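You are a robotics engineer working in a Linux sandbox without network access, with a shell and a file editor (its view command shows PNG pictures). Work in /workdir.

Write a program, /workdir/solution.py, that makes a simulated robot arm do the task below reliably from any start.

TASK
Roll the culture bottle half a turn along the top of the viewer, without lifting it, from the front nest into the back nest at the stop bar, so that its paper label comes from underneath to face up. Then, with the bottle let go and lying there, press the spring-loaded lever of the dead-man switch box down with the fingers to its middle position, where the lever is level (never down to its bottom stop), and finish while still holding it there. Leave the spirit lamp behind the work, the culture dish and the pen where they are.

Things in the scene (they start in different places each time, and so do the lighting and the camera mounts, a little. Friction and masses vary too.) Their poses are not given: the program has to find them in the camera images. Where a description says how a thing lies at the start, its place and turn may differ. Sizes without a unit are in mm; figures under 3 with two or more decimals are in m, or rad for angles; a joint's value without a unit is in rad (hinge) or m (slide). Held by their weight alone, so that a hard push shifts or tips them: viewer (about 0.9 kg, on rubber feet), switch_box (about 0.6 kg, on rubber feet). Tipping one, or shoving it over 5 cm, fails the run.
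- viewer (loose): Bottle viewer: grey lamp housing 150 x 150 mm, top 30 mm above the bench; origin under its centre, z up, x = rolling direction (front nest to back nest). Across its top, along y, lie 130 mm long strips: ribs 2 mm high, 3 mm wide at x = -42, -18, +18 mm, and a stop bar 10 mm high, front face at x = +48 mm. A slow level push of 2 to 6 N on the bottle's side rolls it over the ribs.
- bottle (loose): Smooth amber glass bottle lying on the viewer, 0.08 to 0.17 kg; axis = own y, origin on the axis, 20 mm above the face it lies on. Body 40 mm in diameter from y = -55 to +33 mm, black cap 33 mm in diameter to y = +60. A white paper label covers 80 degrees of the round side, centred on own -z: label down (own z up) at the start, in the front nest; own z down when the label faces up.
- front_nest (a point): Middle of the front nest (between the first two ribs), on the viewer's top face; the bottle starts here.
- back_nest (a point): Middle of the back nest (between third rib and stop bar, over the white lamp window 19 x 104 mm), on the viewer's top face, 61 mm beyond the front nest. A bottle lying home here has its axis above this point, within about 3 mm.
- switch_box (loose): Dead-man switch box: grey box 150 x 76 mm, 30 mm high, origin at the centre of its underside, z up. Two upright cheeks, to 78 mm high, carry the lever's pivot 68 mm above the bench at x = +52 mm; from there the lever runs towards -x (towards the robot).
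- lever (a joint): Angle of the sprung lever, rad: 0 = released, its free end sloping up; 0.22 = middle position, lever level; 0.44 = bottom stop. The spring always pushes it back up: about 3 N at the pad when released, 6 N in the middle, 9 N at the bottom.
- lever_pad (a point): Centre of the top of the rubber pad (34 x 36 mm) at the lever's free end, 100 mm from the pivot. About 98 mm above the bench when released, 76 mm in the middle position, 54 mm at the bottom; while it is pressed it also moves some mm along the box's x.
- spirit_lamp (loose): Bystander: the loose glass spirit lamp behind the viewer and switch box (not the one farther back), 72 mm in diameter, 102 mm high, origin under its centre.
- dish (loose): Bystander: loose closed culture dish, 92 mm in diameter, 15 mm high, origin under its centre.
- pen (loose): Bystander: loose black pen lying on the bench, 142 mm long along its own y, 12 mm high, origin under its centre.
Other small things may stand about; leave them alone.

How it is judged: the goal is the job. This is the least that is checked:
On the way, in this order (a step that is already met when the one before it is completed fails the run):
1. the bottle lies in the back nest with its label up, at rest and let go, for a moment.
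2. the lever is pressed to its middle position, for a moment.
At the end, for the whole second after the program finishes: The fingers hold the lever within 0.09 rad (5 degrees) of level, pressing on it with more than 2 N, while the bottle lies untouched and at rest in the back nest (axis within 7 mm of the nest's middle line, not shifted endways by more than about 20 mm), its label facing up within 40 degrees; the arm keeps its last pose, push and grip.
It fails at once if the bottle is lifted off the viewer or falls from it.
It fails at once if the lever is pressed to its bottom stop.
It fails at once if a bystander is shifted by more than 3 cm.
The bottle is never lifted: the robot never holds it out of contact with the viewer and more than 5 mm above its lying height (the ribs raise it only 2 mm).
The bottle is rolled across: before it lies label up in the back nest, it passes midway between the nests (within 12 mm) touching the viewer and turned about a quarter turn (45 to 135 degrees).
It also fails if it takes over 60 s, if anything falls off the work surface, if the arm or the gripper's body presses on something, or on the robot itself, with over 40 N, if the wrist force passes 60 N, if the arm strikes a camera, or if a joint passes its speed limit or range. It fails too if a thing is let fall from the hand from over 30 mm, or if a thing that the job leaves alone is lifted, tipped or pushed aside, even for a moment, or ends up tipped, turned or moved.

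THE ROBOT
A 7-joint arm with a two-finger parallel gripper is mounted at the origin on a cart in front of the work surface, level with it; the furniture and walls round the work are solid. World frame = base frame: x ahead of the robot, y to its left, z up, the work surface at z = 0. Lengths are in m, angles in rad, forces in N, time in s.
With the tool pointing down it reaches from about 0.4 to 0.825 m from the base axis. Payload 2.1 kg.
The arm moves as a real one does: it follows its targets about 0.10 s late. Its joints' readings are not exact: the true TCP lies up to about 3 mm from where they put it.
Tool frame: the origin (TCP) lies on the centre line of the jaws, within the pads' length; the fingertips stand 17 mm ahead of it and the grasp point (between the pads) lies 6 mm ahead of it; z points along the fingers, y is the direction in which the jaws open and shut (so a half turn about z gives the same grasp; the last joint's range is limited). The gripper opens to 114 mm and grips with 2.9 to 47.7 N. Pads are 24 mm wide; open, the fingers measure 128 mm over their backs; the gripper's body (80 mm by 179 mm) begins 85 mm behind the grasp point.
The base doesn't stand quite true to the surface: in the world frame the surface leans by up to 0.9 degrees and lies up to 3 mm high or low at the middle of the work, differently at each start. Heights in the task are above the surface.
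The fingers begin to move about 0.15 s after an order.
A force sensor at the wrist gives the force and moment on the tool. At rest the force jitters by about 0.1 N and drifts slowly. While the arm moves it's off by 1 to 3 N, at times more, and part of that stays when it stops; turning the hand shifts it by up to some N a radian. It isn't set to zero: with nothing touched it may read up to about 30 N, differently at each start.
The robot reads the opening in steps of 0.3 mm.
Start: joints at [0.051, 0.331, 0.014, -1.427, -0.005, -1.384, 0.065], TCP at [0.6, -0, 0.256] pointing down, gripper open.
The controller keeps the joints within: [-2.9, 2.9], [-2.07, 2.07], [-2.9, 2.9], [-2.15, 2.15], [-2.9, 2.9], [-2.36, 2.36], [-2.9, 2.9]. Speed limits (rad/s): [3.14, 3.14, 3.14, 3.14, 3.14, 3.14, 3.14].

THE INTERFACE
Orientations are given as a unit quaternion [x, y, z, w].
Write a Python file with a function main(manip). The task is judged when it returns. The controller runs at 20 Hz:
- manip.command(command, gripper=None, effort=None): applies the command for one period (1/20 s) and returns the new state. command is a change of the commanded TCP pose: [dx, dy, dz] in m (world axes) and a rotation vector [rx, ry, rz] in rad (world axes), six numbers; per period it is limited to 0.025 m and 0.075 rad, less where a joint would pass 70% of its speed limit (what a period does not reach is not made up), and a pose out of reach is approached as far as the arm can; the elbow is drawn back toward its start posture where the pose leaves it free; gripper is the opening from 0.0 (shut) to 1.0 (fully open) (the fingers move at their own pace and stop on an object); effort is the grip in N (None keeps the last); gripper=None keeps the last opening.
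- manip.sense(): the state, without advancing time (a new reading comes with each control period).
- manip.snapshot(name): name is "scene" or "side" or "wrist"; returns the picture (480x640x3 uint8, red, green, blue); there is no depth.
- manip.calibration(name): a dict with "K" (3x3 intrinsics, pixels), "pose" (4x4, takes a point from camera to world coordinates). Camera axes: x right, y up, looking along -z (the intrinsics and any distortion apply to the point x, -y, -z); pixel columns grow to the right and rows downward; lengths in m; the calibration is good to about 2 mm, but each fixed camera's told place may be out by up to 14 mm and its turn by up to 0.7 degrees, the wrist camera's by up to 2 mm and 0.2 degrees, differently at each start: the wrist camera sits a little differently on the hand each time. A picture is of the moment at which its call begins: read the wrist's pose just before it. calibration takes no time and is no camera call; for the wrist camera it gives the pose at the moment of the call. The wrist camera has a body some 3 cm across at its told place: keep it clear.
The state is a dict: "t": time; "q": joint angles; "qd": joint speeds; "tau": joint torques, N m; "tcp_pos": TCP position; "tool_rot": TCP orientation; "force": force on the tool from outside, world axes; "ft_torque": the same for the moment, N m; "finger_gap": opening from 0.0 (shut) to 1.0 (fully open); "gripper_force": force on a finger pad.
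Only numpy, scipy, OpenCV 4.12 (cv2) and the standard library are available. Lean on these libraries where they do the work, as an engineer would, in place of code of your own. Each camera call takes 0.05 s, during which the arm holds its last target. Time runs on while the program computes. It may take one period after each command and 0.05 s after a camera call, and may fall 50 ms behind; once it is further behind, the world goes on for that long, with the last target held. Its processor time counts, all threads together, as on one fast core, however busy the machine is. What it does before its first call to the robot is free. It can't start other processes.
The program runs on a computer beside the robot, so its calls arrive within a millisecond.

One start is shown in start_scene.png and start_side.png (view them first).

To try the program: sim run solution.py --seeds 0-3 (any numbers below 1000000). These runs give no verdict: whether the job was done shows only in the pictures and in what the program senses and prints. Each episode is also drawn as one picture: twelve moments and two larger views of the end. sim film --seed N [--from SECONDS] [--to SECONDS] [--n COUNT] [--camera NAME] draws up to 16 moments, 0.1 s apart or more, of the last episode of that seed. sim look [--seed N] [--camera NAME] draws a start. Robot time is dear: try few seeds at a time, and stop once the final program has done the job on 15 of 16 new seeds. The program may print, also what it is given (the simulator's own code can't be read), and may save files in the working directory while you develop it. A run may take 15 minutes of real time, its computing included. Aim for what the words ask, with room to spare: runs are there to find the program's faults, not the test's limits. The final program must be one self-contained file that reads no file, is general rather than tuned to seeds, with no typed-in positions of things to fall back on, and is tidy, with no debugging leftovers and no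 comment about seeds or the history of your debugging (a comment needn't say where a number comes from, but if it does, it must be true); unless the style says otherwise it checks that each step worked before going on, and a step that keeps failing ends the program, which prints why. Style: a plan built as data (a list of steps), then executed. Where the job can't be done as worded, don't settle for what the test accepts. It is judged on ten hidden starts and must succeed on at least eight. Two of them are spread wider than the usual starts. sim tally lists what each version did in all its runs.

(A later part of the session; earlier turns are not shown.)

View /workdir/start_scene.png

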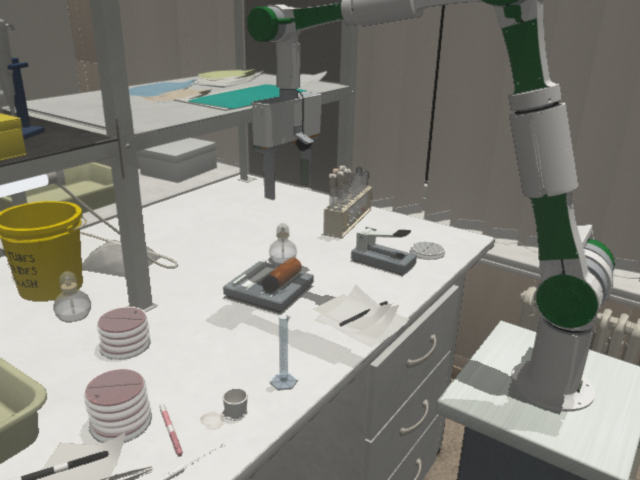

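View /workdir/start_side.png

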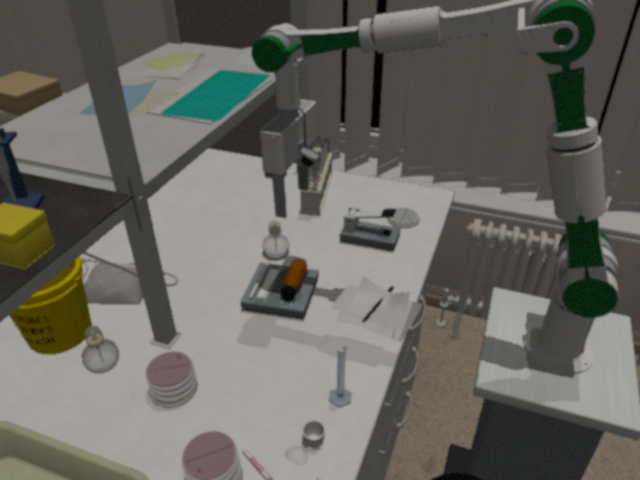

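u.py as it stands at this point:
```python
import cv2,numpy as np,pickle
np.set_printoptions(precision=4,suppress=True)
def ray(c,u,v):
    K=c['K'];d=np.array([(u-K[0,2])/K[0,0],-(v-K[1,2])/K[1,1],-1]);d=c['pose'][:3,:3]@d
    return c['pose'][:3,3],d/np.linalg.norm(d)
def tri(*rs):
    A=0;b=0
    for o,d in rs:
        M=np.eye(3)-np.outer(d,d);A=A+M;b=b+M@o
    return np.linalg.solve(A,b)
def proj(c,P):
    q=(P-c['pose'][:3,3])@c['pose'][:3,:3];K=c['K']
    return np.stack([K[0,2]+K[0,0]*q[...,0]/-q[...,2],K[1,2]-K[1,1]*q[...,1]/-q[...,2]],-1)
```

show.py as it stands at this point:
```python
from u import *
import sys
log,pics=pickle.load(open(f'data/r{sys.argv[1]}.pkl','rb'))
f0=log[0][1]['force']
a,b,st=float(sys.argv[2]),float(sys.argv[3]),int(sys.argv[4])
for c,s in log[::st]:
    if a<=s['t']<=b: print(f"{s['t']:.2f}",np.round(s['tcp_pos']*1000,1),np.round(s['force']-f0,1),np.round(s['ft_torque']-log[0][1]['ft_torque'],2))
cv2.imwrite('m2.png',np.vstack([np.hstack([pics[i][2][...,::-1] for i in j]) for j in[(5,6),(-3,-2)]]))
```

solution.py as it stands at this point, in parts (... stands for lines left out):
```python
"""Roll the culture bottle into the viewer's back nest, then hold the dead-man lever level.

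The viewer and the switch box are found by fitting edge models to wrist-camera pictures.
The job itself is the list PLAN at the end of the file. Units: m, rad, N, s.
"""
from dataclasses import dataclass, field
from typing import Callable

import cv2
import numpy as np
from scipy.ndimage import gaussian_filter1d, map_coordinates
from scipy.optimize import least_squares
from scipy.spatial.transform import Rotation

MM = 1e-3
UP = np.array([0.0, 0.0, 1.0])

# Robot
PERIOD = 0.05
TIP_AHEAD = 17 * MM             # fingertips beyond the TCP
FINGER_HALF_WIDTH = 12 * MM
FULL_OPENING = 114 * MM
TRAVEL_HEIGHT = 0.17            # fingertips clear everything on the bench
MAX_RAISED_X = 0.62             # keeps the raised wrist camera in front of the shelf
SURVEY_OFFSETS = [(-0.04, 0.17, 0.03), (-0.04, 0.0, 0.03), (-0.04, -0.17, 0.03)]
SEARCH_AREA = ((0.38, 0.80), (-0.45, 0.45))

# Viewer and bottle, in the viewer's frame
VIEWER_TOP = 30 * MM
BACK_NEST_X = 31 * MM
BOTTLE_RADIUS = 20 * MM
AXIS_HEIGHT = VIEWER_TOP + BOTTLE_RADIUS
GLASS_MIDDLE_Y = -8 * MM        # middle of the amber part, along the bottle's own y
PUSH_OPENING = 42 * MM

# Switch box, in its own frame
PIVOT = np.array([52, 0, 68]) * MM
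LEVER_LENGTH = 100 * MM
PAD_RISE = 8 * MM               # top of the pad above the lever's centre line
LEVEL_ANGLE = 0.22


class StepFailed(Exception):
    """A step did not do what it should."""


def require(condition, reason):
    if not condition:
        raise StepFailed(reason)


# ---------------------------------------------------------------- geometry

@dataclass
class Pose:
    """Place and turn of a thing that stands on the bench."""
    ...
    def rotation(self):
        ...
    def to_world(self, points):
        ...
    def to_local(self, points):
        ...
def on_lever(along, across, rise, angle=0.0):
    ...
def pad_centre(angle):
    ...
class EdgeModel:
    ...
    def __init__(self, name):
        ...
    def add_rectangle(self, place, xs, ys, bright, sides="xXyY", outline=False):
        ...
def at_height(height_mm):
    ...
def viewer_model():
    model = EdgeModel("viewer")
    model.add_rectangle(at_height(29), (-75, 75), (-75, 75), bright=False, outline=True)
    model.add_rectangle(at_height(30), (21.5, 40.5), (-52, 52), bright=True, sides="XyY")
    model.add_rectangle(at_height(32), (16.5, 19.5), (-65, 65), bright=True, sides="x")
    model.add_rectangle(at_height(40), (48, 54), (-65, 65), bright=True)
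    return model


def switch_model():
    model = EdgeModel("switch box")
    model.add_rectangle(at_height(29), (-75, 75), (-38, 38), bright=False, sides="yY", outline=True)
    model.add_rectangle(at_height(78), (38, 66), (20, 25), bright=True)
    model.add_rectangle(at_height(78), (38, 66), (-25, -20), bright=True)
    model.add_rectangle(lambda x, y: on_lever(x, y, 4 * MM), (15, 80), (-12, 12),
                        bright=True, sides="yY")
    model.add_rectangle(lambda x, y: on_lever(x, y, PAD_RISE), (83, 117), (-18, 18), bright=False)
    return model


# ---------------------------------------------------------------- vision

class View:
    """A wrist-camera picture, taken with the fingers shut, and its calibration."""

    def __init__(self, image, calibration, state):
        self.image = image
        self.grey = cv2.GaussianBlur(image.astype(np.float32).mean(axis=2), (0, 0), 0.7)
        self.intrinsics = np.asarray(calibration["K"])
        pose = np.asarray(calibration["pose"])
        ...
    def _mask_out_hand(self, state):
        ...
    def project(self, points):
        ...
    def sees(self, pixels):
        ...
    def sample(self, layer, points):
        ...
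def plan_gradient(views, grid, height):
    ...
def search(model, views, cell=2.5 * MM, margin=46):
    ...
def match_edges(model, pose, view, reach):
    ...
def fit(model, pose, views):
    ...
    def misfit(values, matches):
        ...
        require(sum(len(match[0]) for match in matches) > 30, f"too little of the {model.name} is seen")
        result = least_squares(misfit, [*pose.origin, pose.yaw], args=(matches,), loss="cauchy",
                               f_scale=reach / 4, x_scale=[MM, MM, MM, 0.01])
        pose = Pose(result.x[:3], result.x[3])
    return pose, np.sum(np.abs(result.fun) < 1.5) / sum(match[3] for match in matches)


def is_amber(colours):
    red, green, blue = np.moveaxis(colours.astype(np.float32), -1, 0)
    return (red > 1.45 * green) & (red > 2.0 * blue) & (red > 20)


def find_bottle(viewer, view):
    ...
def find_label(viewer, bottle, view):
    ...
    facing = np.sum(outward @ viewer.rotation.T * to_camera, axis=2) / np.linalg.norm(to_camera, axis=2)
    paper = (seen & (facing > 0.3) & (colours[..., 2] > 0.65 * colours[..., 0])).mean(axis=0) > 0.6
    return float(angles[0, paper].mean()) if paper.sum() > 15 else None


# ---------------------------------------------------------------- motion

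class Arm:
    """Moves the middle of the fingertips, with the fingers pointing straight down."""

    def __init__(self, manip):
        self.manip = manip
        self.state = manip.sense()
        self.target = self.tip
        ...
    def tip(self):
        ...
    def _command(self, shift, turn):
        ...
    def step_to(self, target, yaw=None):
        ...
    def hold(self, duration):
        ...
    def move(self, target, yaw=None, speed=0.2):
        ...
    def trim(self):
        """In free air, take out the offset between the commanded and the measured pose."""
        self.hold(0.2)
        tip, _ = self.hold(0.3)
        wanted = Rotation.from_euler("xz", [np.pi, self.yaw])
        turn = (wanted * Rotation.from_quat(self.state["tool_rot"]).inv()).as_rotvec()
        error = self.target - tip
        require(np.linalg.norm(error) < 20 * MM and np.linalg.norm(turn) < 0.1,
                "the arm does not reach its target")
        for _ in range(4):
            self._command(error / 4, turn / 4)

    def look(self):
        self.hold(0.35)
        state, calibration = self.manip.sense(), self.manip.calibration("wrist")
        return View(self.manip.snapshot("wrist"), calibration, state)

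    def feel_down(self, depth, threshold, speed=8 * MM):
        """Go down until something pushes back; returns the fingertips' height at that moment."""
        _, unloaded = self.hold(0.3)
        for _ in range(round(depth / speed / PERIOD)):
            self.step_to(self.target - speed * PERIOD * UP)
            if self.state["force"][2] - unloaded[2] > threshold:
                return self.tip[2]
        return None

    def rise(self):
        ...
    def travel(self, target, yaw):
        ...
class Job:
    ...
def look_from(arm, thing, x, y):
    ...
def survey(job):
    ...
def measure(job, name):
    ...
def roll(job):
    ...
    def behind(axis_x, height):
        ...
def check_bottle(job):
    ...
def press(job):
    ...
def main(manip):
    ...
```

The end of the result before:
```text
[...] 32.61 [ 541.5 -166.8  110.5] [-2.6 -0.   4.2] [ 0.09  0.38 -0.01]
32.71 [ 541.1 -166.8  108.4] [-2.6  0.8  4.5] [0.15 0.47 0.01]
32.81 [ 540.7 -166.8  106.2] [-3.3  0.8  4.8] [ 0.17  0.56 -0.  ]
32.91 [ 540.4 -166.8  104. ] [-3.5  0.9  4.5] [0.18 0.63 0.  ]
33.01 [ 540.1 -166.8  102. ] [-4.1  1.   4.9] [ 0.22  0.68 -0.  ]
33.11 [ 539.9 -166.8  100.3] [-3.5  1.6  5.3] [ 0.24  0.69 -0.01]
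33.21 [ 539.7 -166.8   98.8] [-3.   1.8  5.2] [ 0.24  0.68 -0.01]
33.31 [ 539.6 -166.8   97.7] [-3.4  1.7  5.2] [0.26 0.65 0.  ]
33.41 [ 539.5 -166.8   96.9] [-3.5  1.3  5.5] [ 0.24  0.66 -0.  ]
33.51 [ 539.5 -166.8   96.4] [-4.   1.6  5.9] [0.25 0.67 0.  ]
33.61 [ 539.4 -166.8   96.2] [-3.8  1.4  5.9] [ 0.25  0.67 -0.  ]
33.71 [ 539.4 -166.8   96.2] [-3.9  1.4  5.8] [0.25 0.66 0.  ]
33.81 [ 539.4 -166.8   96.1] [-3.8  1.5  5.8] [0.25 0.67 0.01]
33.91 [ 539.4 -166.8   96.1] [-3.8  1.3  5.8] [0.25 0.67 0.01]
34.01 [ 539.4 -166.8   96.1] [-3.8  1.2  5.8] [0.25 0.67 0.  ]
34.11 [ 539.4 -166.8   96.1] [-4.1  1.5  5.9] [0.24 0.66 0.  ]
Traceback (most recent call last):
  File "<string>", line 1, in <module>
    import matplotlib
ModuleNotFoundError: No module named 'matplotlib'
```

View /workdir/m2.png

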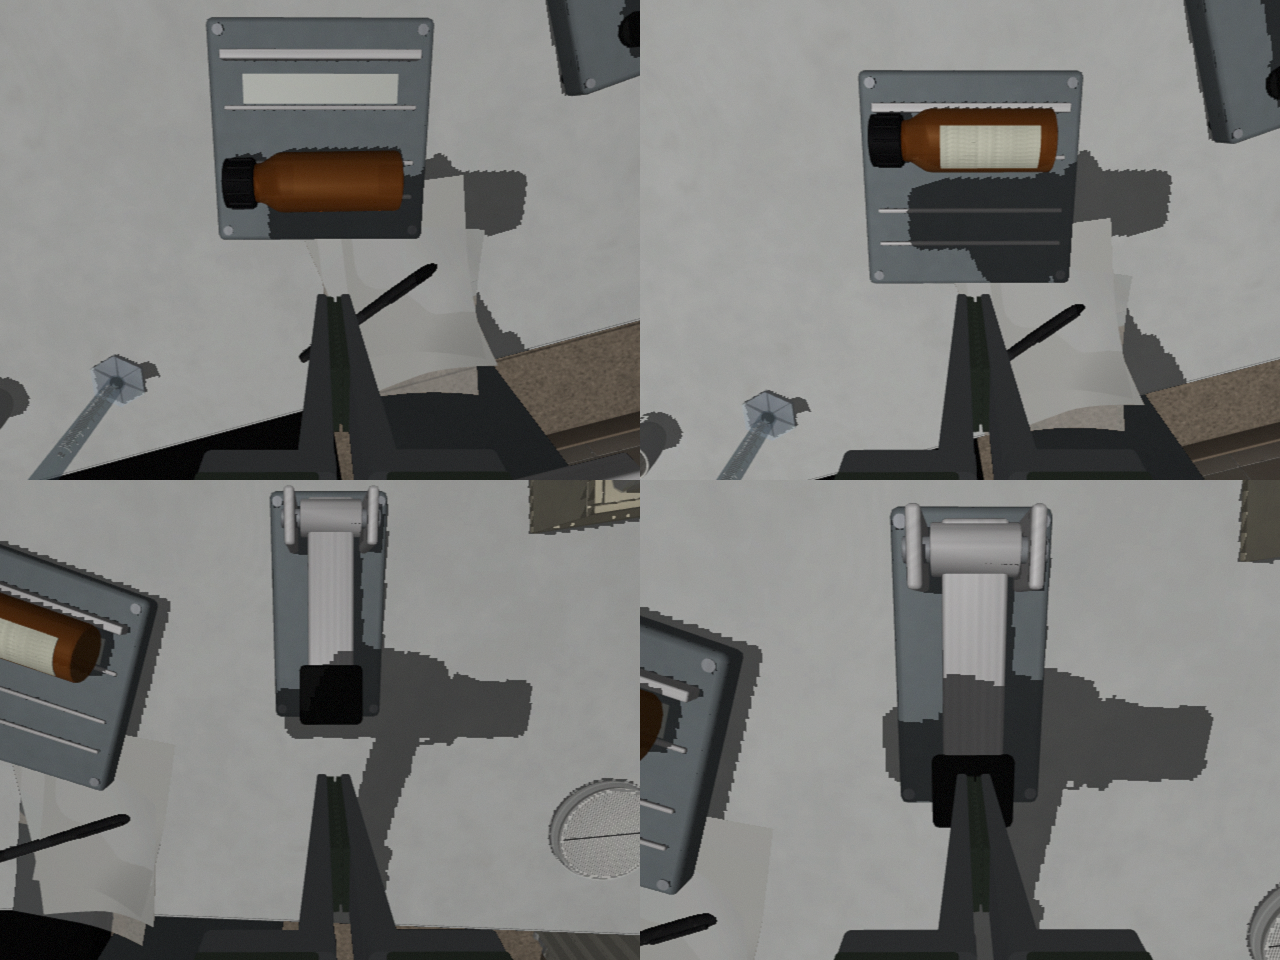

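```bash
cd /workdir; sim film --seed 0 --from 16 --to 20.5 --n 16 --camera wrist
```

```text
picture: /workdir/pics/part_0_0.png
```

View /workdir/pics/part_0_0.png

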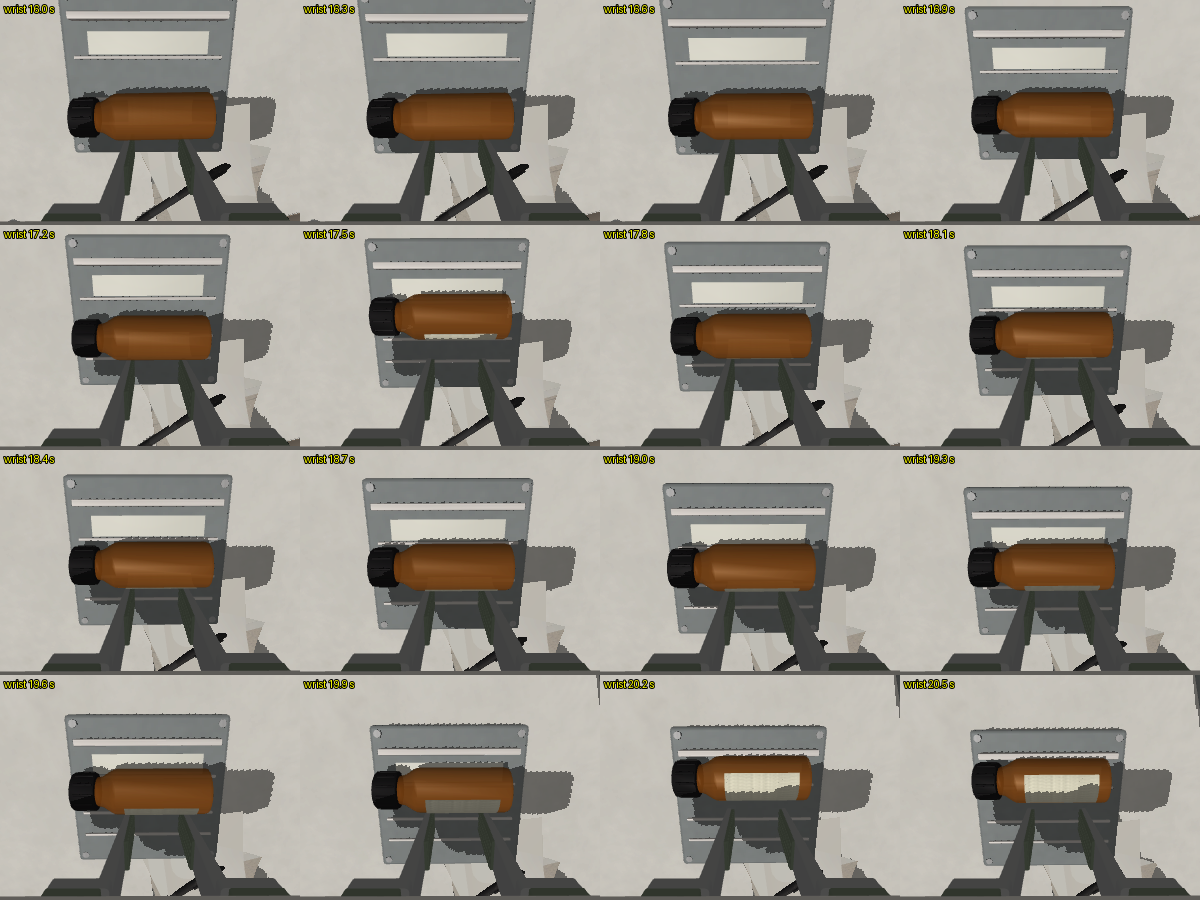

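```bash
cd /workdir; python3 - <<'E'
s=open('solution.py').read()
s=s[:s.index("    def feel_down")]
s=s.replace('''PUSH_OPENING = 42 * MM
''','''PUSH_OPENING = 42 * MM          # two fingers apart keep the bottle square
PUSH_Y = -10 * MM               # where they push, along the bottle's own y
RUN_UP = 8 * MM                 # gap between fingers and bottle before the push
PUSH_SPEED = 18 * MM
# Path of the push: (x of the axis of a bottle that touches the fingers, fingertip height above
# the viewer). At each rib the fingers climb with the glass, so that their friction helps the
# bottle to turn. They come down again between the ribs, once it has rolled on ahead of them.
PUSH_PATH = np.array([(-30, 4), (-19, 22), (-13, 22), (-13, 5), (6, 5), (17, 22), (26, 22)]) * MM
''')
s=s.replace('''LEVEL_ANGLE = 0.22
''','''LEVEL_ANGLE = 0.22
LEVEL_FORCE = (3.5, 8.5)        # accepted push of the level lever, nominally 6 N
''')
s=s.replace("from typing import Callable","from functools import partial\nfrom typing import Callable, Optional")
s+='''    def follow(self, waypoints, speed):
        """Go through the waypoints at a steady speed."""
        for waypoint in waypoints:
            count = int(np.linalg.norm(waypoint - self.target) / (speed * PERIOD)) + 1
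            for target in np.linspace(self.target, waypoint, count + 1)[1:]:
                self.step_to(target)

    def go_above(self, point, yaw):
        """Rise to travel height and go above the point, or as near to it as the shelf allows."""
        def raised(spot):
            return np.array([min(spot[0], MAX_RAISED_X), spot[1], TRAVEL_HEIGHT])

        if self.target[2] < TRAVEL_HEIGHT - MM:
            self.move(raised(self.target), speed=0.15)
        self.move(raised(point), yaw)

    def feel_down(self, expected, what, tolerance=7 * MM, speed=8 * MM, threshold=1.5):
        """Go down until something pushes back; returns how far above the expected height it is."""
        _, unloaded = self.hold(0.3)
        while self.target[2] > expected - tolerance:
            self.step_to(self.target - speed * PERIOD * UP)
            if self.state["force"][2] - unloaded[2] > threshold:
                tip, force = self.hold(0.2)
                if force[2] - unloaded[2] > threshold:
                    require(tip[2] < expected + tolerance, f"the fingers meet something above {what}")
                    return tip[2] - expected
        raise StepFailed(f"the fingers do not meet {what}")


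# ---------------------------------------------------------------- steps

@dataclass
class Job:
    """The arm and what has been learnt about the scene."""
    arm: Arm
    home: np.ndarray
    poses: dict = field(default_factory=dict)   # viewer and switch box, as the camera sees them
    bottle: Optional[Pose] = None               # in the viewer's frame
    top_offset: float = 0.0                     # felt minus seen height of the viewer's top
    level_height: float = 0.0                   # fingertip height at which the lever is level
    unloaded: Optional[np.ndarray] = None       # force reading just before the lever is touched

    def look_at(self, name, across=0.0):
        thing = self.poses[name]
        self.arm.opening = 0.0
        self.arm.go_above(thing.to_world([-55 * MM, across, 0.0]), thing.yaw)
        return self.arm.look()

    def behind_bottle(self, axis_x, height):
        """Fingertip position that touches a bottle whose axis is at axis_x on the viewer."""
        return self.poses[VIEWER].to_world([axis_x - BOTTLE_RADIUS - FINGER_HALF_WIDTH,
                                            self.bottle.origin[1] + PUSH_Y,
                                            VIEWER_TOP + self.top_offset + height])


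def survey(job):
    """Find the viewer and the switch box in pictures of the whole work area."""
    arm, views = job.arm, []
    arm.opening = 0.0
    arm.trim()
    for offset in SURVEY_OFFSETS:
        arm.move(job.home + offset, speed=0.25)
        views.append(arm.look())
    for name, model in MODELS.items():
        job.poses[name], agreement = fit(model, search(model, views), views)
        print("DBG", name, job.poses[name], agreement)
        require(agreement > MIN_AGREEMENT, f"the {name} is not found")


def measure(name, job):
    """Refine a thing's pose from close by."""
    views = [job.look_at(name, across) for across in (-50 * MM, 50 * MM)]
    pose, agreement = fit(MODELS[name], job.poses[name], views)
    print("DBG", name, pose, agreement)
    require(agreement > MIN_AGREEMENT, f"the {name} does not match its model")
    job.poses[name] = pose


def locate_bottle(job):
    job.bottle = find_bottle(job.poses[VIEWER], job.look_at(VIEWER))
    print("DBG", job.bottle)
    require(abs(job.bottle.origin[0] - FRONT_NEST_X) < 7 * MM, "the bottle is not in the front nest")


def lower_behind_bottle(job):
    """Bring the parted fingers down to just above the viewer, a run-up behind the bottle."""
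    arm, start = job.arm, job.bottle.origin[0] - RUN_UP
    hover = job.behind_bottle(start, 50 * MM)
    arm.go_above(hover, job.poses[VIEWER].yaw)
    arm.opening = PUSH_OPENING / FULL_OPENING
    arm.move(hover, speed=0.12)
    arm.trim()
    arm.move(job.behind_bottle(start, 9 * MM), speed=0.06)


def feel_viewer_top(job):
    """Touch the viewer behind the bottle, so that the push can pass just over the ribs."""
    lower_behind_bottle(job)
    start = job.bottle.origin[0] - RUN_UP
    job.top_offset += job.arm.feel_down(job.behind_bottle(start, 0.0)[2], "the viewer's top")
    print("DBG top", job.top_offset)
    job.arm.move(job.behind_bottle(start, PUSH_PATH[0, 1]))


def roll_bottle(job):
    """Push the bottle from wherever it lies into the back nest, and draw back from it."""
    arm, start = job.arm, job.bottle.origin[0] - RUN_UP
    if arm.target[2] > job.behind_bottle(start, BOTTLE_RADIUS)[2]:
        lower_behind_bottle(job)
    arm.follow([job.behind_bottle(x, height) for x, height in PUSH_PATH if x > start], PUSH_SPEED)
    arm.hold(0.4)
    end_x, end_height = PUSH_PATH[-1]
    arm.move(job.behind_bottle(end_x - 20 * MM, end_height), speed=0.06)


def check_bottle(job):
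    view = job.look_at(VIEWER)
    job.poses[VIEWER], agreement = fit(MODELS[VIEWER], job.poses[VIEWER], [view], keep_height=True)
    print("DBG", job.poses[VIEWER], agreement)
    job.bottle = find_bottle(job.poses[VIEWER], view)
    x, y, _ = job.bottle.origin
    require(abs(x - BACK_NEST_X) < 5 * MM,
            f"the bottle lies {(x - BACK_NEST_X) / MM:+.0f} mm from the back nest")
    require(abs(y) < 20 * MM, f"the bottle lies {y / MM:+.0f} mm out endways", final=True)
    label = find_label(job.poses[VIEWER], job.bottle, view)
    require(label is not None and abs(label) < np.radians(40), "the label does not face up", final=True)
    print(f"bottle {(x - BACK_NEST_X) / MM:+.1f} mm from the nest's middle, {y / MM:+.1f} mm endways, "
          f"label {np.degrees(label):+.0f} degrees from upright")


def press_lever(job):
    """Feel for the pad with the shut fingers, then follow its arc down to level."""
    arm, box = job.arm, job.poses[SWITCH]
    # The pad slopes, so the fingertips meet it with their edge nearest the free end.
    first_touch = box.to_world(on_lever(LEVER_LENGTH + FINGER_HALF_WIDTH, 0.0, PAD_RISE))[2]
    hover = np.array([*box.to_world(pad_centre(0.0))[:2], first_touch + 11 * MM])
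    arm.go_above(hover, box.yaw)
    arm.move(hover, speed=0.1)
    arm.trim()
    _, job.unloaded = arm.hold(0.3)
    offset = arm.feel_down(first_touch, "the lever's pad")
    print("DBG pad", offset)
    level = box.to_world(pad_centre(LEVEL_ANGLE)) + offset * UP
    job.level_height = level[2]
    arm.move(level, speed=0.015)


def check_lever(job):
    job.arm.hold(0.3)
    tip, force = job.arm.hold(0.5)
    push, height_error = force[2] - job.unloaded[2], tip[2] - job.level_height
    require(abs(height_error) < 4 * MM, f"the pad is {height_error / MM:+.0f} mm from level")
    require(LEVEL_FORCE[0] < push < LEVEL_FORCE[1], f"the lever pushes back with {push:.1f} N")
    print(f"lever held {height_error / MM:+.1f} mm from level with {push:.1f} N")


# ---------------------------------------------------------------- plan

@dataclass(frozen=True)
class Step:
    """An action, which raises StepFailed if it goes wrong, and a check of its outcome."""
    name: str
    action: Callable
    check: Optional[Callable] = None
    tries: int = 2


PLAN = [
    Step("survey the bench", survey),
    Step("measure the viewer", partial(measure, VIEWER)),
    Step("locate the bottle", locate_bottle),
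    Step("feel the viewer's top", feel_viewer_top),
    Step("roll the bottle", roll_bottle, check_bottle),
    Step("measure the switch box", partial(measure, SWITCH)),
    Step("press the lever", press_lever, check_lever),
]


def execute(step, job):
    """Carry out a step, trying again where that can help. Returns whether it worked."""
    for _ in range(step.tries):
        try:
            step.action(job)
            if step.check:
                step.check(job)
            return True
        except StepFailed as failure:
            print(f"{step.name}: {failure}")
            if failure.final:
                break
    return False


def main(manip):
    arm = Arm(manip)
    job = Job(arm, home=arm.target)
    for step in PLAN:
        if not execute(step, job):
            print(f"stopped: could not {step.name}")
            return
    print("done")
'''
s=s.replace('''    """A step did not do what it should."""


def require(condition, reason):
    if not condition:
        raise StepFailed(reason)
''','''    """A step did not do what it should; final means that another try cannot help."""

    def __init__(self, reason, final=False):
        super().__init__(reason)
        self.final = final


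def require(condition, reason, final=False):
    if not condition:
        raise StepFailed(reason, final)
''')
s=s.replace('EdgeModel("viewer")','EdgeModel(VIEWER)').replace('EdgeModel("switch box")','EdgeModel(SWITCH)')
s=s.replace('''

# ---------------------------------------------------------------- vision
''','''

MODELS = {VIEWER: viewer_model(), SWITCH: switch_model()}


# ---------------------------------------------------------------- vision
''')
s=s.replace('''UP = np.array([0.0, 0.0, 1.0])
''','''UP = np.array([0.0, 0.0, 1.0])
VIEWER, SWITCH = "viewer", "switch box"
''')
s=s.replace('''SURVEY_OFFSETS = [''','''
# Vision
SURVEY_OFFSETS = [''').replace('''(-0.45, 0.45))
''','''(-0.45, 0.45))
MIN_AGREEMENT = 0.5             # share of a model's visible edge points that must be found
''').replace("BACK_NEST_X = 31","FRONT_NEST_X = -30 * MM\nBACK_NEST_X = 31")
a=s.index("def fit(");b=s.index("def is_amber")
s=s[:a]+'''def fit(model, pose, views, keep_height=False):
    """Refine a pose. Returns it with the share of the visible edge points that agree with it."""
    height = pose.origin[2]

    def as_pose(values):
        yaw, x, y, z = [*values, height][:4]
        return Pose(np.array([x, y, z]), yaw)

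    def misfit(values, matches):
        points = as_pose(values).to_world(model.points)
        return np.concatenate([np.sum((view.project(points[found]) - pixels) * across, axis=1)
                               for view, (found, pixels, across, _) in zip(views, matches)])

    for reach in (8, 6, 4, 3, 3):
        matches = [match_edges(model, pose, view, reach) for view in views]
        require(sum(len(match[0]) for match in matches) > 30, f"too little of the {model.name} is seen")
        guess = [pose.yaw, *pose.origin][:3 if keep_height else 4]
        result = least_squares(misfit, guess, args=(matches,), loss="cauchy", f_scale=reach / 4,
                               x_scale="jac")
        pose = as_pose(result.x)
    return pose, np.sum(np.abs(result.fun) < 1.5) / sum(match[3] for match in matches)


'''+s[b:]
open('solution.py','w').write(s)
E
cat solution.py wrap.txt > dev.py; sim run dev.py --seeds 0,8,14,15
```

```text
seed 0: ran (36.69 s, 0.64 s of it while the program computed)
  peaks (forces smoothed over 0.04 s; joint_speed as a share of its limit): {'wrist_N': 6.78, 'joint_speed': 0.3}
  printed:
    DBG viewer Pose(origin=array([0.5372, 0.0503, 0.0047]), yaw=np.float64(-0.27944781789274015)) 0.8713826366559485
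    DBG switch box Pose(origin=array([ 0.5881, -0.1638,  0.0015]), yaw=np.float64(0.062258446550995966)) 0.8361344537815126
    DBG viewer Pose(origin=array([0.5376, 0.0514, 0.0036]), yaw=np.float64(-0.28237647766681656)) 0.9556451612903226
    DBG Pose(origin=array([-0.0295,  0.0022,  0.05  ]), yaw=np.float64(0.014388729515205279))
    DBG top 0.0015227544483748384
    DBG Pose(origin=array([0.5375, 0.0514, 0.0036]), yaw=np.float64(-0.28354302102407314)) 0.7258064516129032
    bottle +0.7 mm from the nest's middle, +2.8 mm endways, label -4 degrees from upright
    DBG switch box Pose(origin=array([ 0.5878, -0.1637,  0.0024]), yaw=np.float64(0.06564380149930028)) 0.9330357142857143
    DBG pad 0.0004104395172349895
    lever held +0.4 mm from level with 6.1 N
    done
    tag 4180
seed 8: ran (37.06 s, 0.61 s of it while the program computed)
  peaks (forces smoothed over 0.04 s; joint_speed as a share of its limit): {'wrist_N': 6.41, 'joint_speed': 0.19}
  printed:
    DBG viewer Pose(origin=array([ 0.4661,  0.1221, -0.0009]), yaw=np.float64(0.17973334999529317)) 0.9958333333333333
    DBG switch box Pose(origin=array([ 0.6406, -0.0809, -0.0011]), yaw=np.float64(-0.27598224933901894)) 0.8450184501845018
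    DBG viewer Pose(origin=array([ 0.467 ,  0.1229, -0.0005]), yaw=np.float64(0.17945576860938273)) 0.9395161290322581
    DBG Pose(origin=array([-0.0305, -0.0069,  0.05  ]), yaw=np.float64(-0.017241715056427246))
    DBG top 0.0017701178275863136
    DBG Pose(origin=array([ 0.467 ,  0.1229, -0.0005]), yaw=np.float64(0.17781556362554504)) 0.7419354838709677
    bottle +0.0 mm from the nest's middle, -7.1 mm endways, label +0 degrees from upright
    DBG switch box Pose(origin=array([ 0.641 , -0.0805, -0.0003]), yaw=np.float64(-0.27415867516696907)) 0.9330357142857143
    DBG pad 0.0008028603611263396
    lever held +0.6 mm from level with 5.9 N
    done
    tag 195
seed 14: ran (37.96 s, 0.66 s of it while the program computed)
  peaks (forces smoothed over 0.04 s; joint_speed as a share of its limit): {'wrist_N': 6.78, 'joint_speed': 0.24}
  printed:
    DBG viewer Pose(origin=array([ 0.4677, -0.2737, -0.0038]), yaw=np.float64(0.2178349163264549)) 0.9761904761904762
    DBG switch box Pose(origin=array([ 0.4624,  0.2496, -0.0029]), yaw=np.float64(0.28681584090317047)) 0.7767441860465116
    DBG viewer Pose(origin=array([ 0.4691, -0.2715,  0.0004]), yaw=np.float64(0.22208952850626573)) 0.9919354838709677
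    DBG Pose(origin=array([-0.0306,  0.0019,  0.05  ]), yaw=np.float64(-0.0019355794104267052))
    DBG top 0.000987524700898277
    DBG Pose(origin=array([ 0.469 , -0.2717,  0.0004]), yaw=np.float64(0.22397259777803935)) 0.6290322580645161
    bottle -0.7 mm from the nest's middle, +2.1 mm endways, label -1 degrees from upright
    DBG switch box Pose(origin=array([ 0.4629,  0.2503, -0.0025]), yaw=np.float64(0.27954216494437817)) 0.7678571428571429
    DBG pad 0.0002504340617063838
    lever held +0.6 mm from level with 6.2 N
    done
    tag 5129
seed 15: ran (38.34 s, 0.64 s of it while the program computed)
  peaks (forces smoothed over 0.04 s; joint_speed as a share of its limit): {'wrist_N': 7.01, 'joint_speed': 0.26}
  printed:
    DBG viewer Pose(origin=array([0.6419, 0.1378, 0.0012]), yaw=np.float64(-0.27108537277690303)) 0.9351145038167938
    DBG switch box Pose(origin=array([ 0.4567, -0.2551, -0.0039]), yaw=np.float64(-0.3794407599717327)) 0.6839378238341969
    DBG viewer Pose(origin=array([0.6429, 0.1378, 0.001 ]), yaw=np.float64(-0.26781266429401)) 0.967741935483871
    DBG Pose(origin=array([-0.0295,  0.0018,  0.05  ]), yaw=np.float64(0.0023258708837993747))
    DBG top 0.0006594307520208162
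    DBG Pose(origin=array([0.643 , 0.1379, 0.001 ]), yaw=np.float64(-0.2689768935708368)) 0.6370967741935484
    bottle +0.2 mm from the nest's middle, +1.1 mm endways, label -4 degrees from upright
    DBG switch box Pose(origin=array([ 0.4574, -0.2543, -0.0037]), yaw=np.float64(-0.37421042004304134)) 0.9285714285714286
    DBG pad -0.000503044164893246
    lever held +0.3 mm from level with 5.9 N
    done
    tag 1733
seed 0 drawn, picture: /workdir/pics/film_9_0.png
seed 8 drawn, picture: /workdir/pics/film_9_8.png
seed 14 drawn, picture: /workdir/pics/film_9_14.png
seed 15 drawn, picture: /workdir/pics/film_9_15.png
4 run
```

```bash
cd /workdir; cat > sheet.py <<'E'
from u import *
import sys
rows=[]
for t in sys.argv[1:]:
    log,pics=pickle.load(open(f'data/r{t}.pkl','rb'))
    q=np.array([s['q'] for c,s in log]);p=np.array([s['tcp_pos'] for c,s in log])
    print(t,'qmin',q.min(0).round(2),'qmax',q.max(0).round(2),'max x',p[:,0].max().round(3))
    rows.append(np.hstack([cv2.resize(pics[i][2][...,::-1],(480,360),interpolation=cv2.INTER_AREA) for i in(5,6,-2,-1)]))
cv2.imwrite('m.png',np.vstack(rows))
E
python3 sheet.py 4180 195 5129 1733; python3 show.py 195 13 23 3
```

View /workdir/m.png

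```text
4180 qmin [-0.24  0.11 -0.14 -1.99 -0.03 -1.43 -0.42] qmax [ 0.3   0.39  0.09 -1.4   0.04 -0.86  0.58] max x 0.601
195 qmin [-0.17 -0.01 -0.23 -2.13 -0.03 -1.44 -0.25] qmax [ 0.47  0.45  0.09 -1.4   0.08 -0.81  0.38] max x 0.601
5129 qmin [-0.5  -0.01 -0.14 -1.99 -0.03 -1.44 -0.85] qmax [ 0.65  0.38  0.26 -1.4   0.04 -0.87  0.43] max x 0.6
1733 qmin [-0.36  0.12 -0.28 -1.95 -0.04 -1.43 -0.25] qmax [ 0.34  0.56  0.09 -1.41  0.05 -0.95  0.67] max x 0.636
13.11 [401.2  93.9  92.9] [ 1.1 -0.  -0.2] [-0.01  0.02 -0.01]
13.26 [402.1  94.2  86.1] [ 1.3  0.3 -0.3] [-0.01  0.01 -0.01]
13.41 [401.3  93.9  75.5] [ 0.5 -0.6  0.5] [-0.01  0.01 -0.01]
13.56 [400.8  93.7  65.5] [ 1.7 -0.8  0.1] [-0.01  0.01 -0.02]
13.71 [400.5  93.7  58.6] [ 0.8  0.1 -0.6] [-0.01  0.01 -0.  ]
13.86 [400.5  93.7  55.8] [ 1.  -0.   0.3] [-0.01  0.01 -0.01]
14.01 [400.6  93.7  55.6] [ 0.9 -0.  -0. ] [-0.01  0.01 -0.01]
14.16 [400.6  93.7  55.5] [ 0.8 -0.1 -0.1] [-0.01  0.01 -0.02]
14.31 [400.6  93.7  55. ] [ 1.2 -0.1  0.1] [-0.01  0.02 -0.01]
14.46 [400.5  93.6  53.8] [1.3 0.  0.1] [-0.01  0.01 -0.01]
14.61 [400.5  93.7  52.6] [ 1.2  0.1 -0. ] [-0.01  0.01 -0.02]
14.76 [400.5  93.7  51.4] [ 1.4 -0.1 -0.1] [-0.01  0.01 -0.  ]
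14.91 [400.5  93.7  50.2] [ 0.5 -0.3 -0.5] [-0.01  0.01 -0.01]
15.06 [400.5  93.7  49. ] [ 0.6 -0.   0.2] [-0.01  0.01 -0.  ]
15.21 [400.5  93.6  48.3] [0.8 0.2 5.6] [ 0.    0.03 -0.01]
15.36 [400.5  93.6  48.2] [0.7 0.1 6.5] [-0.01  0.03 -0.01]
15.51 [400.5  93.7  48.2] [0.6 0.2 6.7] [-0.01  0.02 -0.01]
15.66 [399.7  93.5  48.4] [2.4 0.  0.7] [-0.01 -0.06  0.  ]
15.81 [396.5  92.4  49.7] [ 0.9 -0.5  0.5] [-0.01  0.05 -0.01]
15.96 [400.3  93.7  51.7] [ 0.9 -0.8 -0.3] [-0.01  0.01 -0.  ]
16.11 [405.4  94.8  52.9] [ 0.4 -0.  -0. ] [-0.01  0.01 -0.01]
16.26 [408.3  94.8  52.8] [ 0.5 -0.2  0.3] [-0.01  0.02 -0.01]
16.41 [409.7  95.1  53.4] [ 0.5 -0.2 -0.4] [-0.01  0.01 -0.  ]
16.56 [410.3  95.3  55.2] [ 0.6 -0.6 -0.1] [-0.01  0.03 -0.01]
16.71 [410.5  95.3  56.9] [0.7 0.3 0.2] [-0.02  0.06 -0.02]
16.86 [412.1  95.5  58.8] [ 0.2 -0.5 -0.2] [-0.05  0.14 -0.  ]
17.01 [414.1  95.9  61.5] [ 0.2 -0.7  0.6] [-0.08  0.15 -0.  ]
17.16 [416.2  96.3  64.3] [0.9 0.6 0.7] [-0.06  0.08 -0.02]
17.31 [417.8  96.9  66.7] [ 0.7 -0.4 -0.1] [-0.01  0.02 -0.01]
17.46 [419.1  97.1  69. ] [ 0.6 -0.6  0.1] [-0.01  0.02 -0.  ]
17.61 [421.1  97.5  71. ] [ 0.4 -0.2  0.2] [-0.02  0.03  0.  ]
17.76 [423.9  97.9  71.6] [ 0.8  0.4 -0. ] [-0.01  0.   -0.  ]
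17.91 [426.3  98.3  70.6] [ 0.  -0.4  0. ] [-0.01  0.01 -0.  ]
18.06 [427.9  98.9  68.3] [ 1.2  0.2 -0. ] [-0.01  0.01 -0.01]
18.21 [428.4  99.1  66. ] [ 1.1 -0.6  0.1] [-0.01  0.01 -0.01]
18.36 [427.1  98.6  62.6] [0.8 0.2 0.3] [-0.01  0.01 -0.  ]
18.51 [426.3  98.4  59.6] [ 0.6 -0.4  0.6] [-0.01  0.02 -0.01]
18.66 [425.9  98.3  56.7] [ 1.5 -0.4 -0.1] [-0.02  0.01  0.  ]
18.81 [425.8  98.2  54. ] [ 1.4 -0.5  0.3] [-0.01  0.03 -0.  ]
18.96 [425.5  97.9  52.1] [0.8 0.2 0.1] [-0.    0.02 -0.  ]
19.11 [427.5  98.2  52.3] [ 0.  -0.4  0.8] [-0.01  0.01 -0.  ]
19.26 [432.6  99.4  52.8] [0.9 0.3 0.3] [-0.01  0.02 -0.  ]
19.41 [435.4 100.   53.1] [0.9 0.1 1. ] [-0.01  0.02  0.  ]
19.56 [437.9 100.4  53.2] [ 1.1 -0.4 -0.4] [-0.01  0.05 -0.  ]
19.71 [439.7 100.7  53.2] [0.5 0.6 0.8] [-0.01  0.02 -0.01]
19.86 [442.4 101.2  53.2] [ 0.8 -0.2  0.3] [-0.01  0.02  0.  ]
20.01 [444.9 101.7  54.2] [ 0.8 -0.2 -0.1] [-0.02  0.01 -0.  ]
20.16 [446.3 102.1  56. ] [ 0.3 -0.1  0.1] [-0.01  0.01  0.  ]
20.31 [447.2 102.2  57.8] [ 1.  -0.8  0.5] [-0.01  0.03 -0.  ]
20.46 [447.5 102.1  59.6] [ 0.  -0.1 -0.8] [-0.02  0.08 -0.  ]
20.61 [449.4 102.4  62.2] [ 0.6 -0.3  0.1] [-0.04  0.16 -0.  ]
20.76 [451.5 102.8  64.9] [-0.5 -0.3 -0.1] [-0.04  0.14 -0.01]
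20.91 [453.4 103.2  67.5] [ 0.9 -0.4  0.5] [-0.03  0.06 -0.01]
21.06 [455.  103.6  69.8] [-0.   0.   0.2] [-0.01  0.03 -0.  ]
21.21 [457.7 104.2  71.7] [ 1.6 -1.   0.2] [-0.01  0.02  0.  ]
21.36 [460.3 104.6  71.6] [ 0.3  0.1 -0.5] [-0.    0.01 -0.  ]
21.51 [462.7 104.9  70.9] [ 0.5 -0.8 -0.3] [-0.01  0.01 -0.01]
21.66 [465.6 105.5  70.5] [ 0.3  0.1 -0.3] [-0.01  0.01 -0.  ]
21.81 [465.1 105.4  70.4] [ 1.1 -0.2  0.2] [-0.01  0.02 -0.  ]
21.96 [464.7 105.4  70.4] [ 0.7 -0.5  0.3] [-0.01  0.01 -0.  ]
22.11 [464.6 105.5  70.4] [ 0.6 -0.4  0.1] [-0.    0.02  0.  ]
22.26 [460.7 104.1  69.8] [ 0.7  0.2 -0.3] [-0.01 -0.   -0.01]
22.41 [453.3 102.4  69.8] [ 0.9 -0.   0.1] [-0.02  0.01 -0.01]
22.56 [446.7 101.7  70.2] [ 1.   0.4 -0.8] [-0.01  0.01 -0.01]
22.71 [442.8 101.9  70.3] [ 1.  -0.  -0.2] [-0.01  0.03 -0.02]
22.86 [444.3 102.5  71.1] [ 1.3 -0.5 -0.6] [-0.01  0.01 -0.  ]
```

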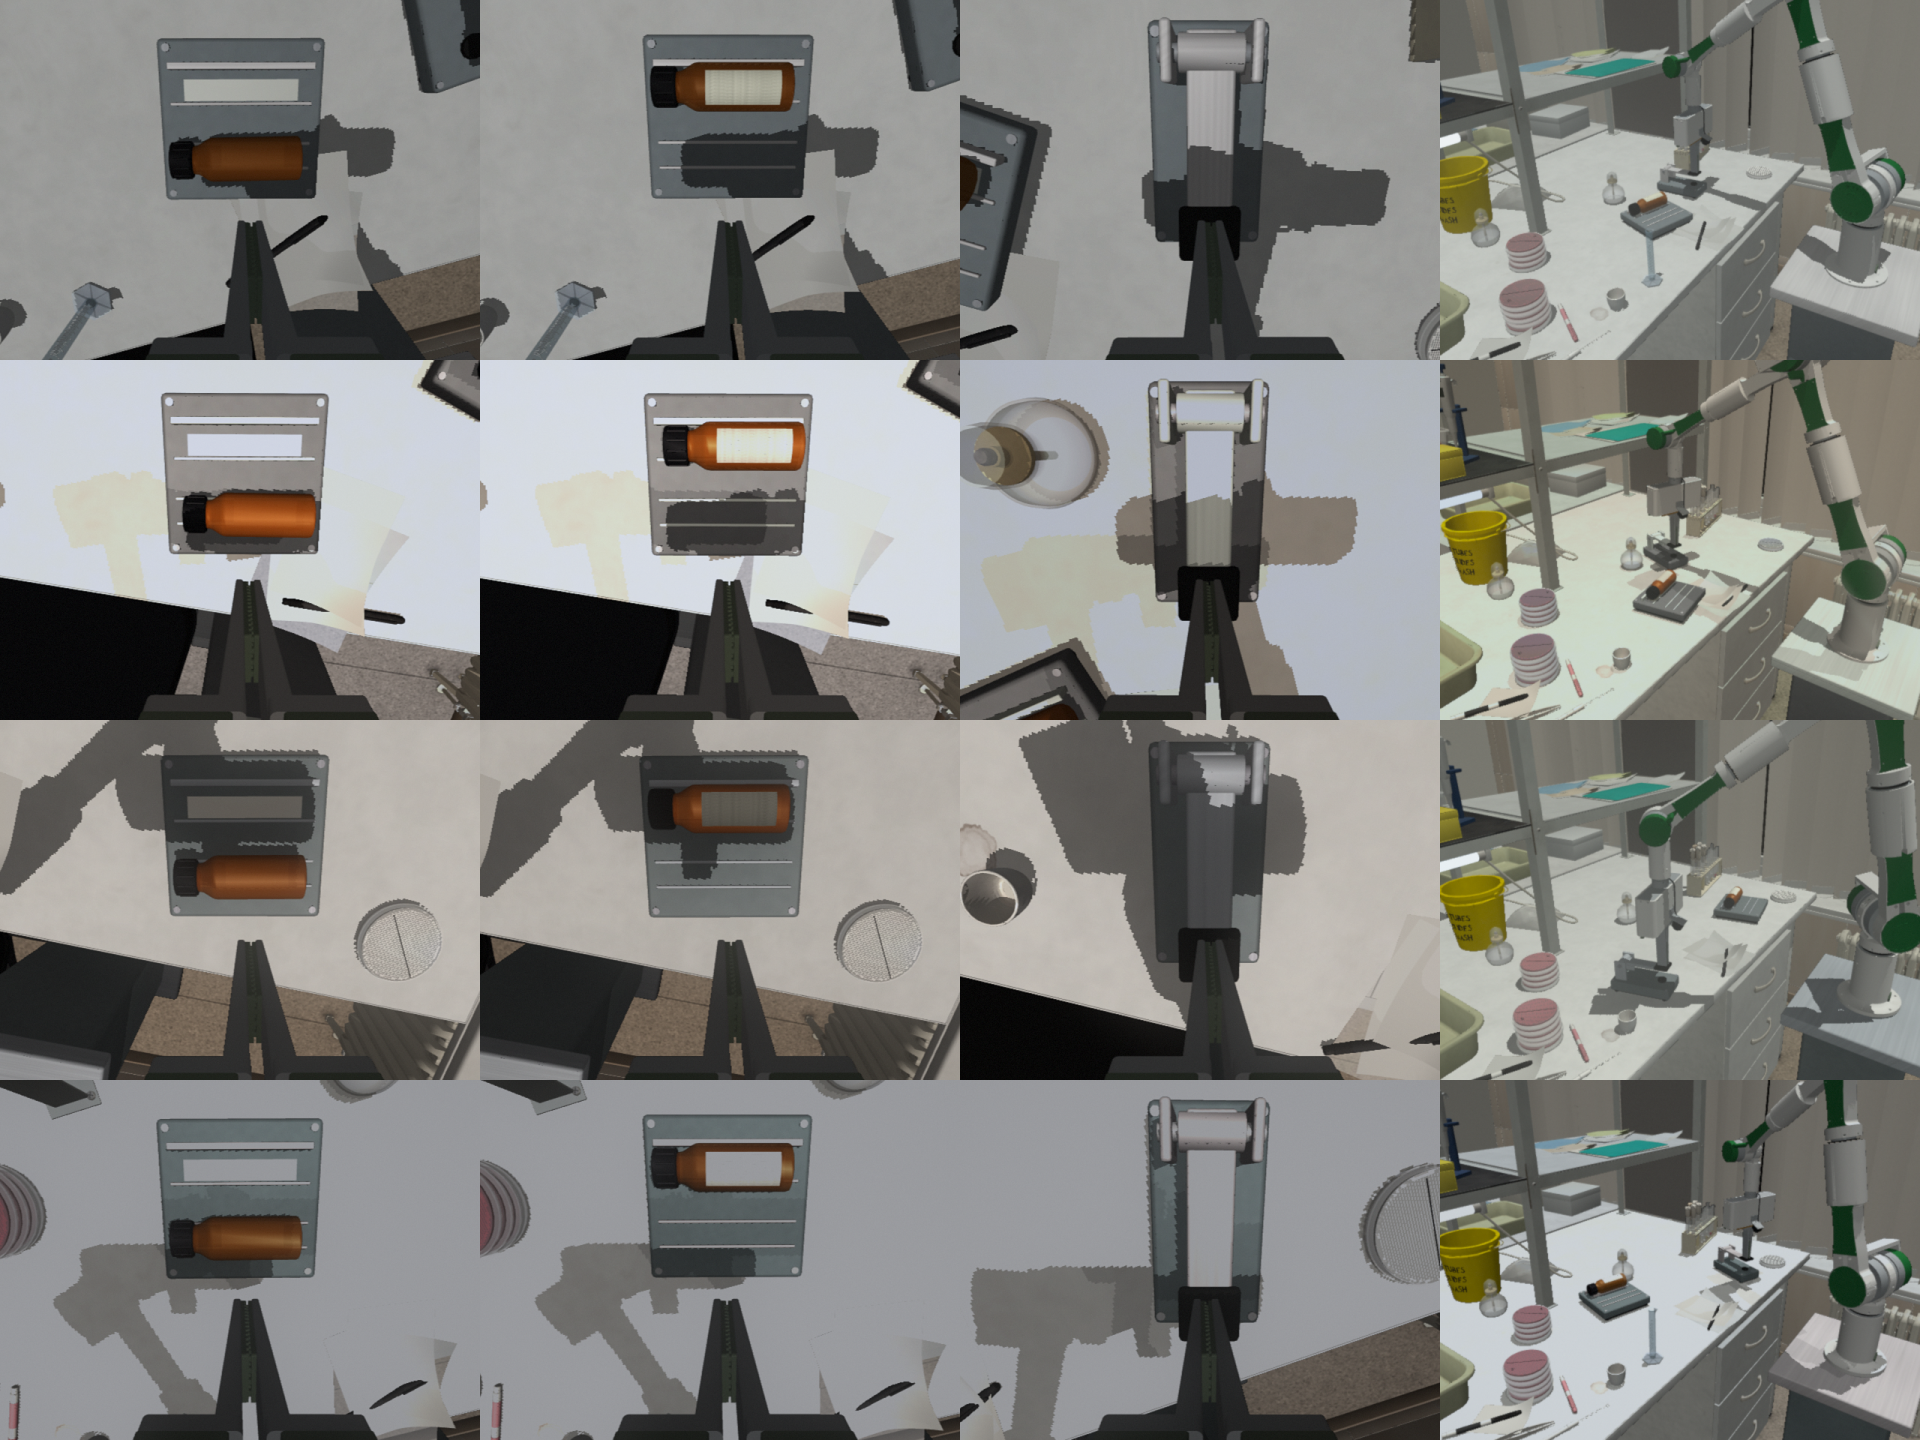

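```bash
cd /workdir; python3 - <<'E'
s=open('solution.py').read()
def rep(a,b):
    global s
    assert s.count(a)==1,a
    s=s.replace(a,b)
rep('''MAX_RAISED_X = 0.62 ''','''NEAR_REACH = 0.425              # closer to the base, the hand leans to spare the elbow
WRIST_TO_TIP = 0.40
MAX_RAISED_X = 0.62 ''')
rep("(-0.04, 0.0, 0.03)","(0.0, 0.0, 0.03)")
rep("(26, 22)]","(25, 22)]")
a=s.index("class Arm:");b=s.index("    def hold(")
s=s[:a]+'''def tool_rotation(attitude):
    """Fingers down, turned by a yaw, the wrist leaning forward over the fingertips by a lean."""
    yaw, lean = attitude
    return Rotation.from_euler("xyz", [np.pi, lean, yaw])


def working_attitude(point, yaw):
    """Upright if the point can be reached so, else leaning just enough."""
    return np.array([yaw, np.clip((NEAR_REACH - np.hypot(*point[:2])) / WRIST_TO_TIP, 0.0, 0.14)])


class Arm:
    """Moves the middle of the fingertips. An attitude is a pair (yaw, lean)."""

    def __init__(self, manip):
        self.manip = manip
        self.state = manip.sense()
        self.target = self.tip
        self.attitude = np.zeros(2)
        self.opening = self.state["finger_gap"]

    @property
    def tip(self):
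        return self.state["tcp_pos"] + Rotation.from_quat(self.state["tool_rot"]).apply(TIP)

    def _command(self, shift, turn):
        self.state = self.manip.command([*shift, *turn], gripper=self.opening)

    def step_to(self, target, attitude=None):
        attitude = self.attitude if attitude is None else attitude
        old, new = tool_rotation(self.attitude), tool_rotation(attitude)
        self._command(target - self.target - new.apply(TIP) + old.apply(TIP),
                      (new * old.inv()).as_rotvec())
        self.target, self.attitude = target, attitude

'''+s[b:]
rep("TIP_AHEAD = 17 * MM             # fingertips beyond the TCP","TIP = np.array([0, 0, 17]) * MM  # fingertips in the tool frame")
a=s.index("    def move(");b=s.index("    def trim(")
s=s[:a]+'''    def move(self, target, attitude=None, speed=0.2):
        """Straight minimum-jerk move at about the given mean speed."""
        start, start_attitude = self.target, self.attitude
        turn = np.zeros(2) if attitude is None else attitude - start_attitude
        duration = 0.4 + max(np.linalg.norm(target - start) / speed, np.linalg.norm(turn) / 0.6)
        for u in np.linspace(0, 1, round(duration / PERIOD) + 1)[1:]:
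            share = u ** 3 * (10 - 15 * u + 6 * u * u)
            self.step_to(start + share * (target - start), start_attitude + share * turn)

'''+s[b:]
rep('''        wanted = Rotation.from_euler("xz", [np.pi, self.yaw])
''','''        wanted = tool_rotation(self.attitude)
''')
rep('''        for _ in range(4):
            self._command(error / 4, turn / 4)''','''        shift = error - np.cross(turn, wanted.apply(TIP))
        for _ in range(4):
            self._command(shift / 4, turn / 4)''')
rep("self.move(raised(point), yaw)","self.move(raised(point), np.array([yaw, 0.0]))")
rep('''    arm.go_above(hover, job.poses[VIEWER].yaw)
    arm.opening = PUSH_OPENING / FULL_OPENING
    arm.move(hover, speed=0.12)''','''    yaw = job.poses[VIEWER].yaw
    arm.go_above(hover, yaw)
    arm.opening = PUSH_OPENING / FULL_OPENING
    arm.move(hover, working_attitude(hover, yaw), speed=0.12)''')
rep("arm.move(hover, speed=0.1)","arm.move(hover, working_attitude(hover, box.yaw), speed=0.1)")
rep('''    if arm.target[2] > job.behind_bottle(start, BOTTLE_RADIUS)[2]:
        lower''','''    fingers_are_raised = arm.target[2] > job.behind_bottle(start, BOTTLE_RADIUS)[2]
    if fingers_are_raised:
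        lower''')
rep('''mm from the back nest")''','''mm from the back nest", final=x > BACK_NEST_X)''')
open('solution.py','w').write(s)
E
cat > t3.py <<'E'
from u import *
import solution as S,glob,sys
for f in sorted(glob.glob('data/r*.pkl')):
    log,pics=pickle.load(open(f,'rb'))
    V=[S.View(p[2],p[1],p[3]) for p in pics[:3]]
    out=[]
    for m in S.MODELS.values():
        p=S.search(m,V);q,a=S.fit(m,p,V)
        def sc(p,V):
            g=np.meshgrid(np.arange(-46,47)*.0025+p.origin[0],np.arange(-46,47)*.0025+p.origin[1],indexing='ij')
            t=S.Pose(np.zeros(3),p.yaw);o=np.round(t.to_world(m.points)[:,:2]/.0025).astype(int)+46;H=np.round(m.points[:,2],2)
            G={h:S.plan_gradient(V,g,h) for h in set(H)}
            return np.mean([G[h][:,i,j]@n[:2] for (i,j),n,h in zip(o,t.to_world(m.normals),H)])
        s1=sc(p,V)
        keep=[v.clear.copy() for v in V]
        for v in V: cv2.fillConvexPoly(v.clear,cv2.convexHull(v.project(q.to_world(m.points)).astype('i4')),0)
        p2=S.search(m,V);s2=sc(p2,V)
        for v,k in zip(V,keep): v.clear=k
        try:a2=S.fit(m,p2,V)[1]
        except Exception: a2=0
        out.append(f'{m.name} score {s1:.2f} vs {s2:.2f} agree {a:.2f} vs {a2:.2f}')
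    print(f,*out,sep=' | ')
E
python3 t3.py
# forced-lean trial on the near start
sed 's/^NEAR_REACH = 0.425/NEAR_REACH = 0.46/' solution.py | cat - wrap.txt > dev.py; sim run dev.py --seeds 8;  python3 sheet.py 195
```

```text
data/r1733.pkl | viewer score 0.61 vs 0.19 agree 0.94 vs 0.28 | switch box score 0.27 vs 0.18 agree 0.68 vs 0.22
data/r195.pkl | viewer score 0.47 vs 0.17 agree 1.00 vs 0.20 | switch box score 0.48 vs 0.18 agree 0.85 vs 0.22
data/r4180.pkl | viewer score 0.47 vs 0.21 agree 0.87 vs 0.25 | switch box score 0.53 vs 0.17 agree 0.84 vs 0.19
data/r5129.pkl | viewer score 0.35 vs 0.17 agree 0.98 vs 0.20 | switch box score 0.40 vs 0.18 agree 0.78 vs 0.25
seed 8: ran (36.9 s, 0.6 s of it while the program computed)
  peaks (forces smoothed over 0.04 s; joint_speed as a share of its limit): {'wrist_N': 6.49, 'joint_speed': 0.19}
  printed:
    DBG viewer Pose(origin=array([ 0.466 ,  0.122 , -0.0008]), yaw=np.float64(0.1790759532205266)) 0.9958333333333333
    DBG switch box Pose(origin=array([ 0.6406, -0.0809, -0.0012]), yaw=np.float64(-0.27666325271095493)) 0.8376383763837638
    DBG viewer Pose(origin=array([ 0.4671,  0.1229, -0.0003]), yaw=np.float64(0.1793800593595279)) 0.9919354838709677
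    DBG Pose(origin=array([-0.0306, -0.0068,  0.05  ]), yaw=np.float64(-0.017751735679636976))
    DBG top 0.0025268477344665037
    DBG Pose(origin=array([ 0.467 ,  0.1229, -0.0003]), yaw=np.float64(0.17676277742308336)) 0.6935483870967742
    bottle -0.0 mm from the nest's middle, -7.1 mm endways, label +0 degrees from upright
    DBG switch box Pose(origin=array([ 0.6409, -0.0805, -0.0002]), yaw=np.float64(-0.2746211363904907)) 0.9464285714285714
    DBG pad 0.0007283705557126485
    lever held +0.6 mm from level with 6.0 N
    done
    tag 195
seed 8 drawn, picture: /workdir/pics/film_10_8.png
1 run
195 qmin [-0.18 -0.01 -0.2  -2.05 -0.03 -1.45 -0.25] qmax [ 0.43  0.45  0.1  -1.37  0.07 -0.95  0.38] max x 0.601
```

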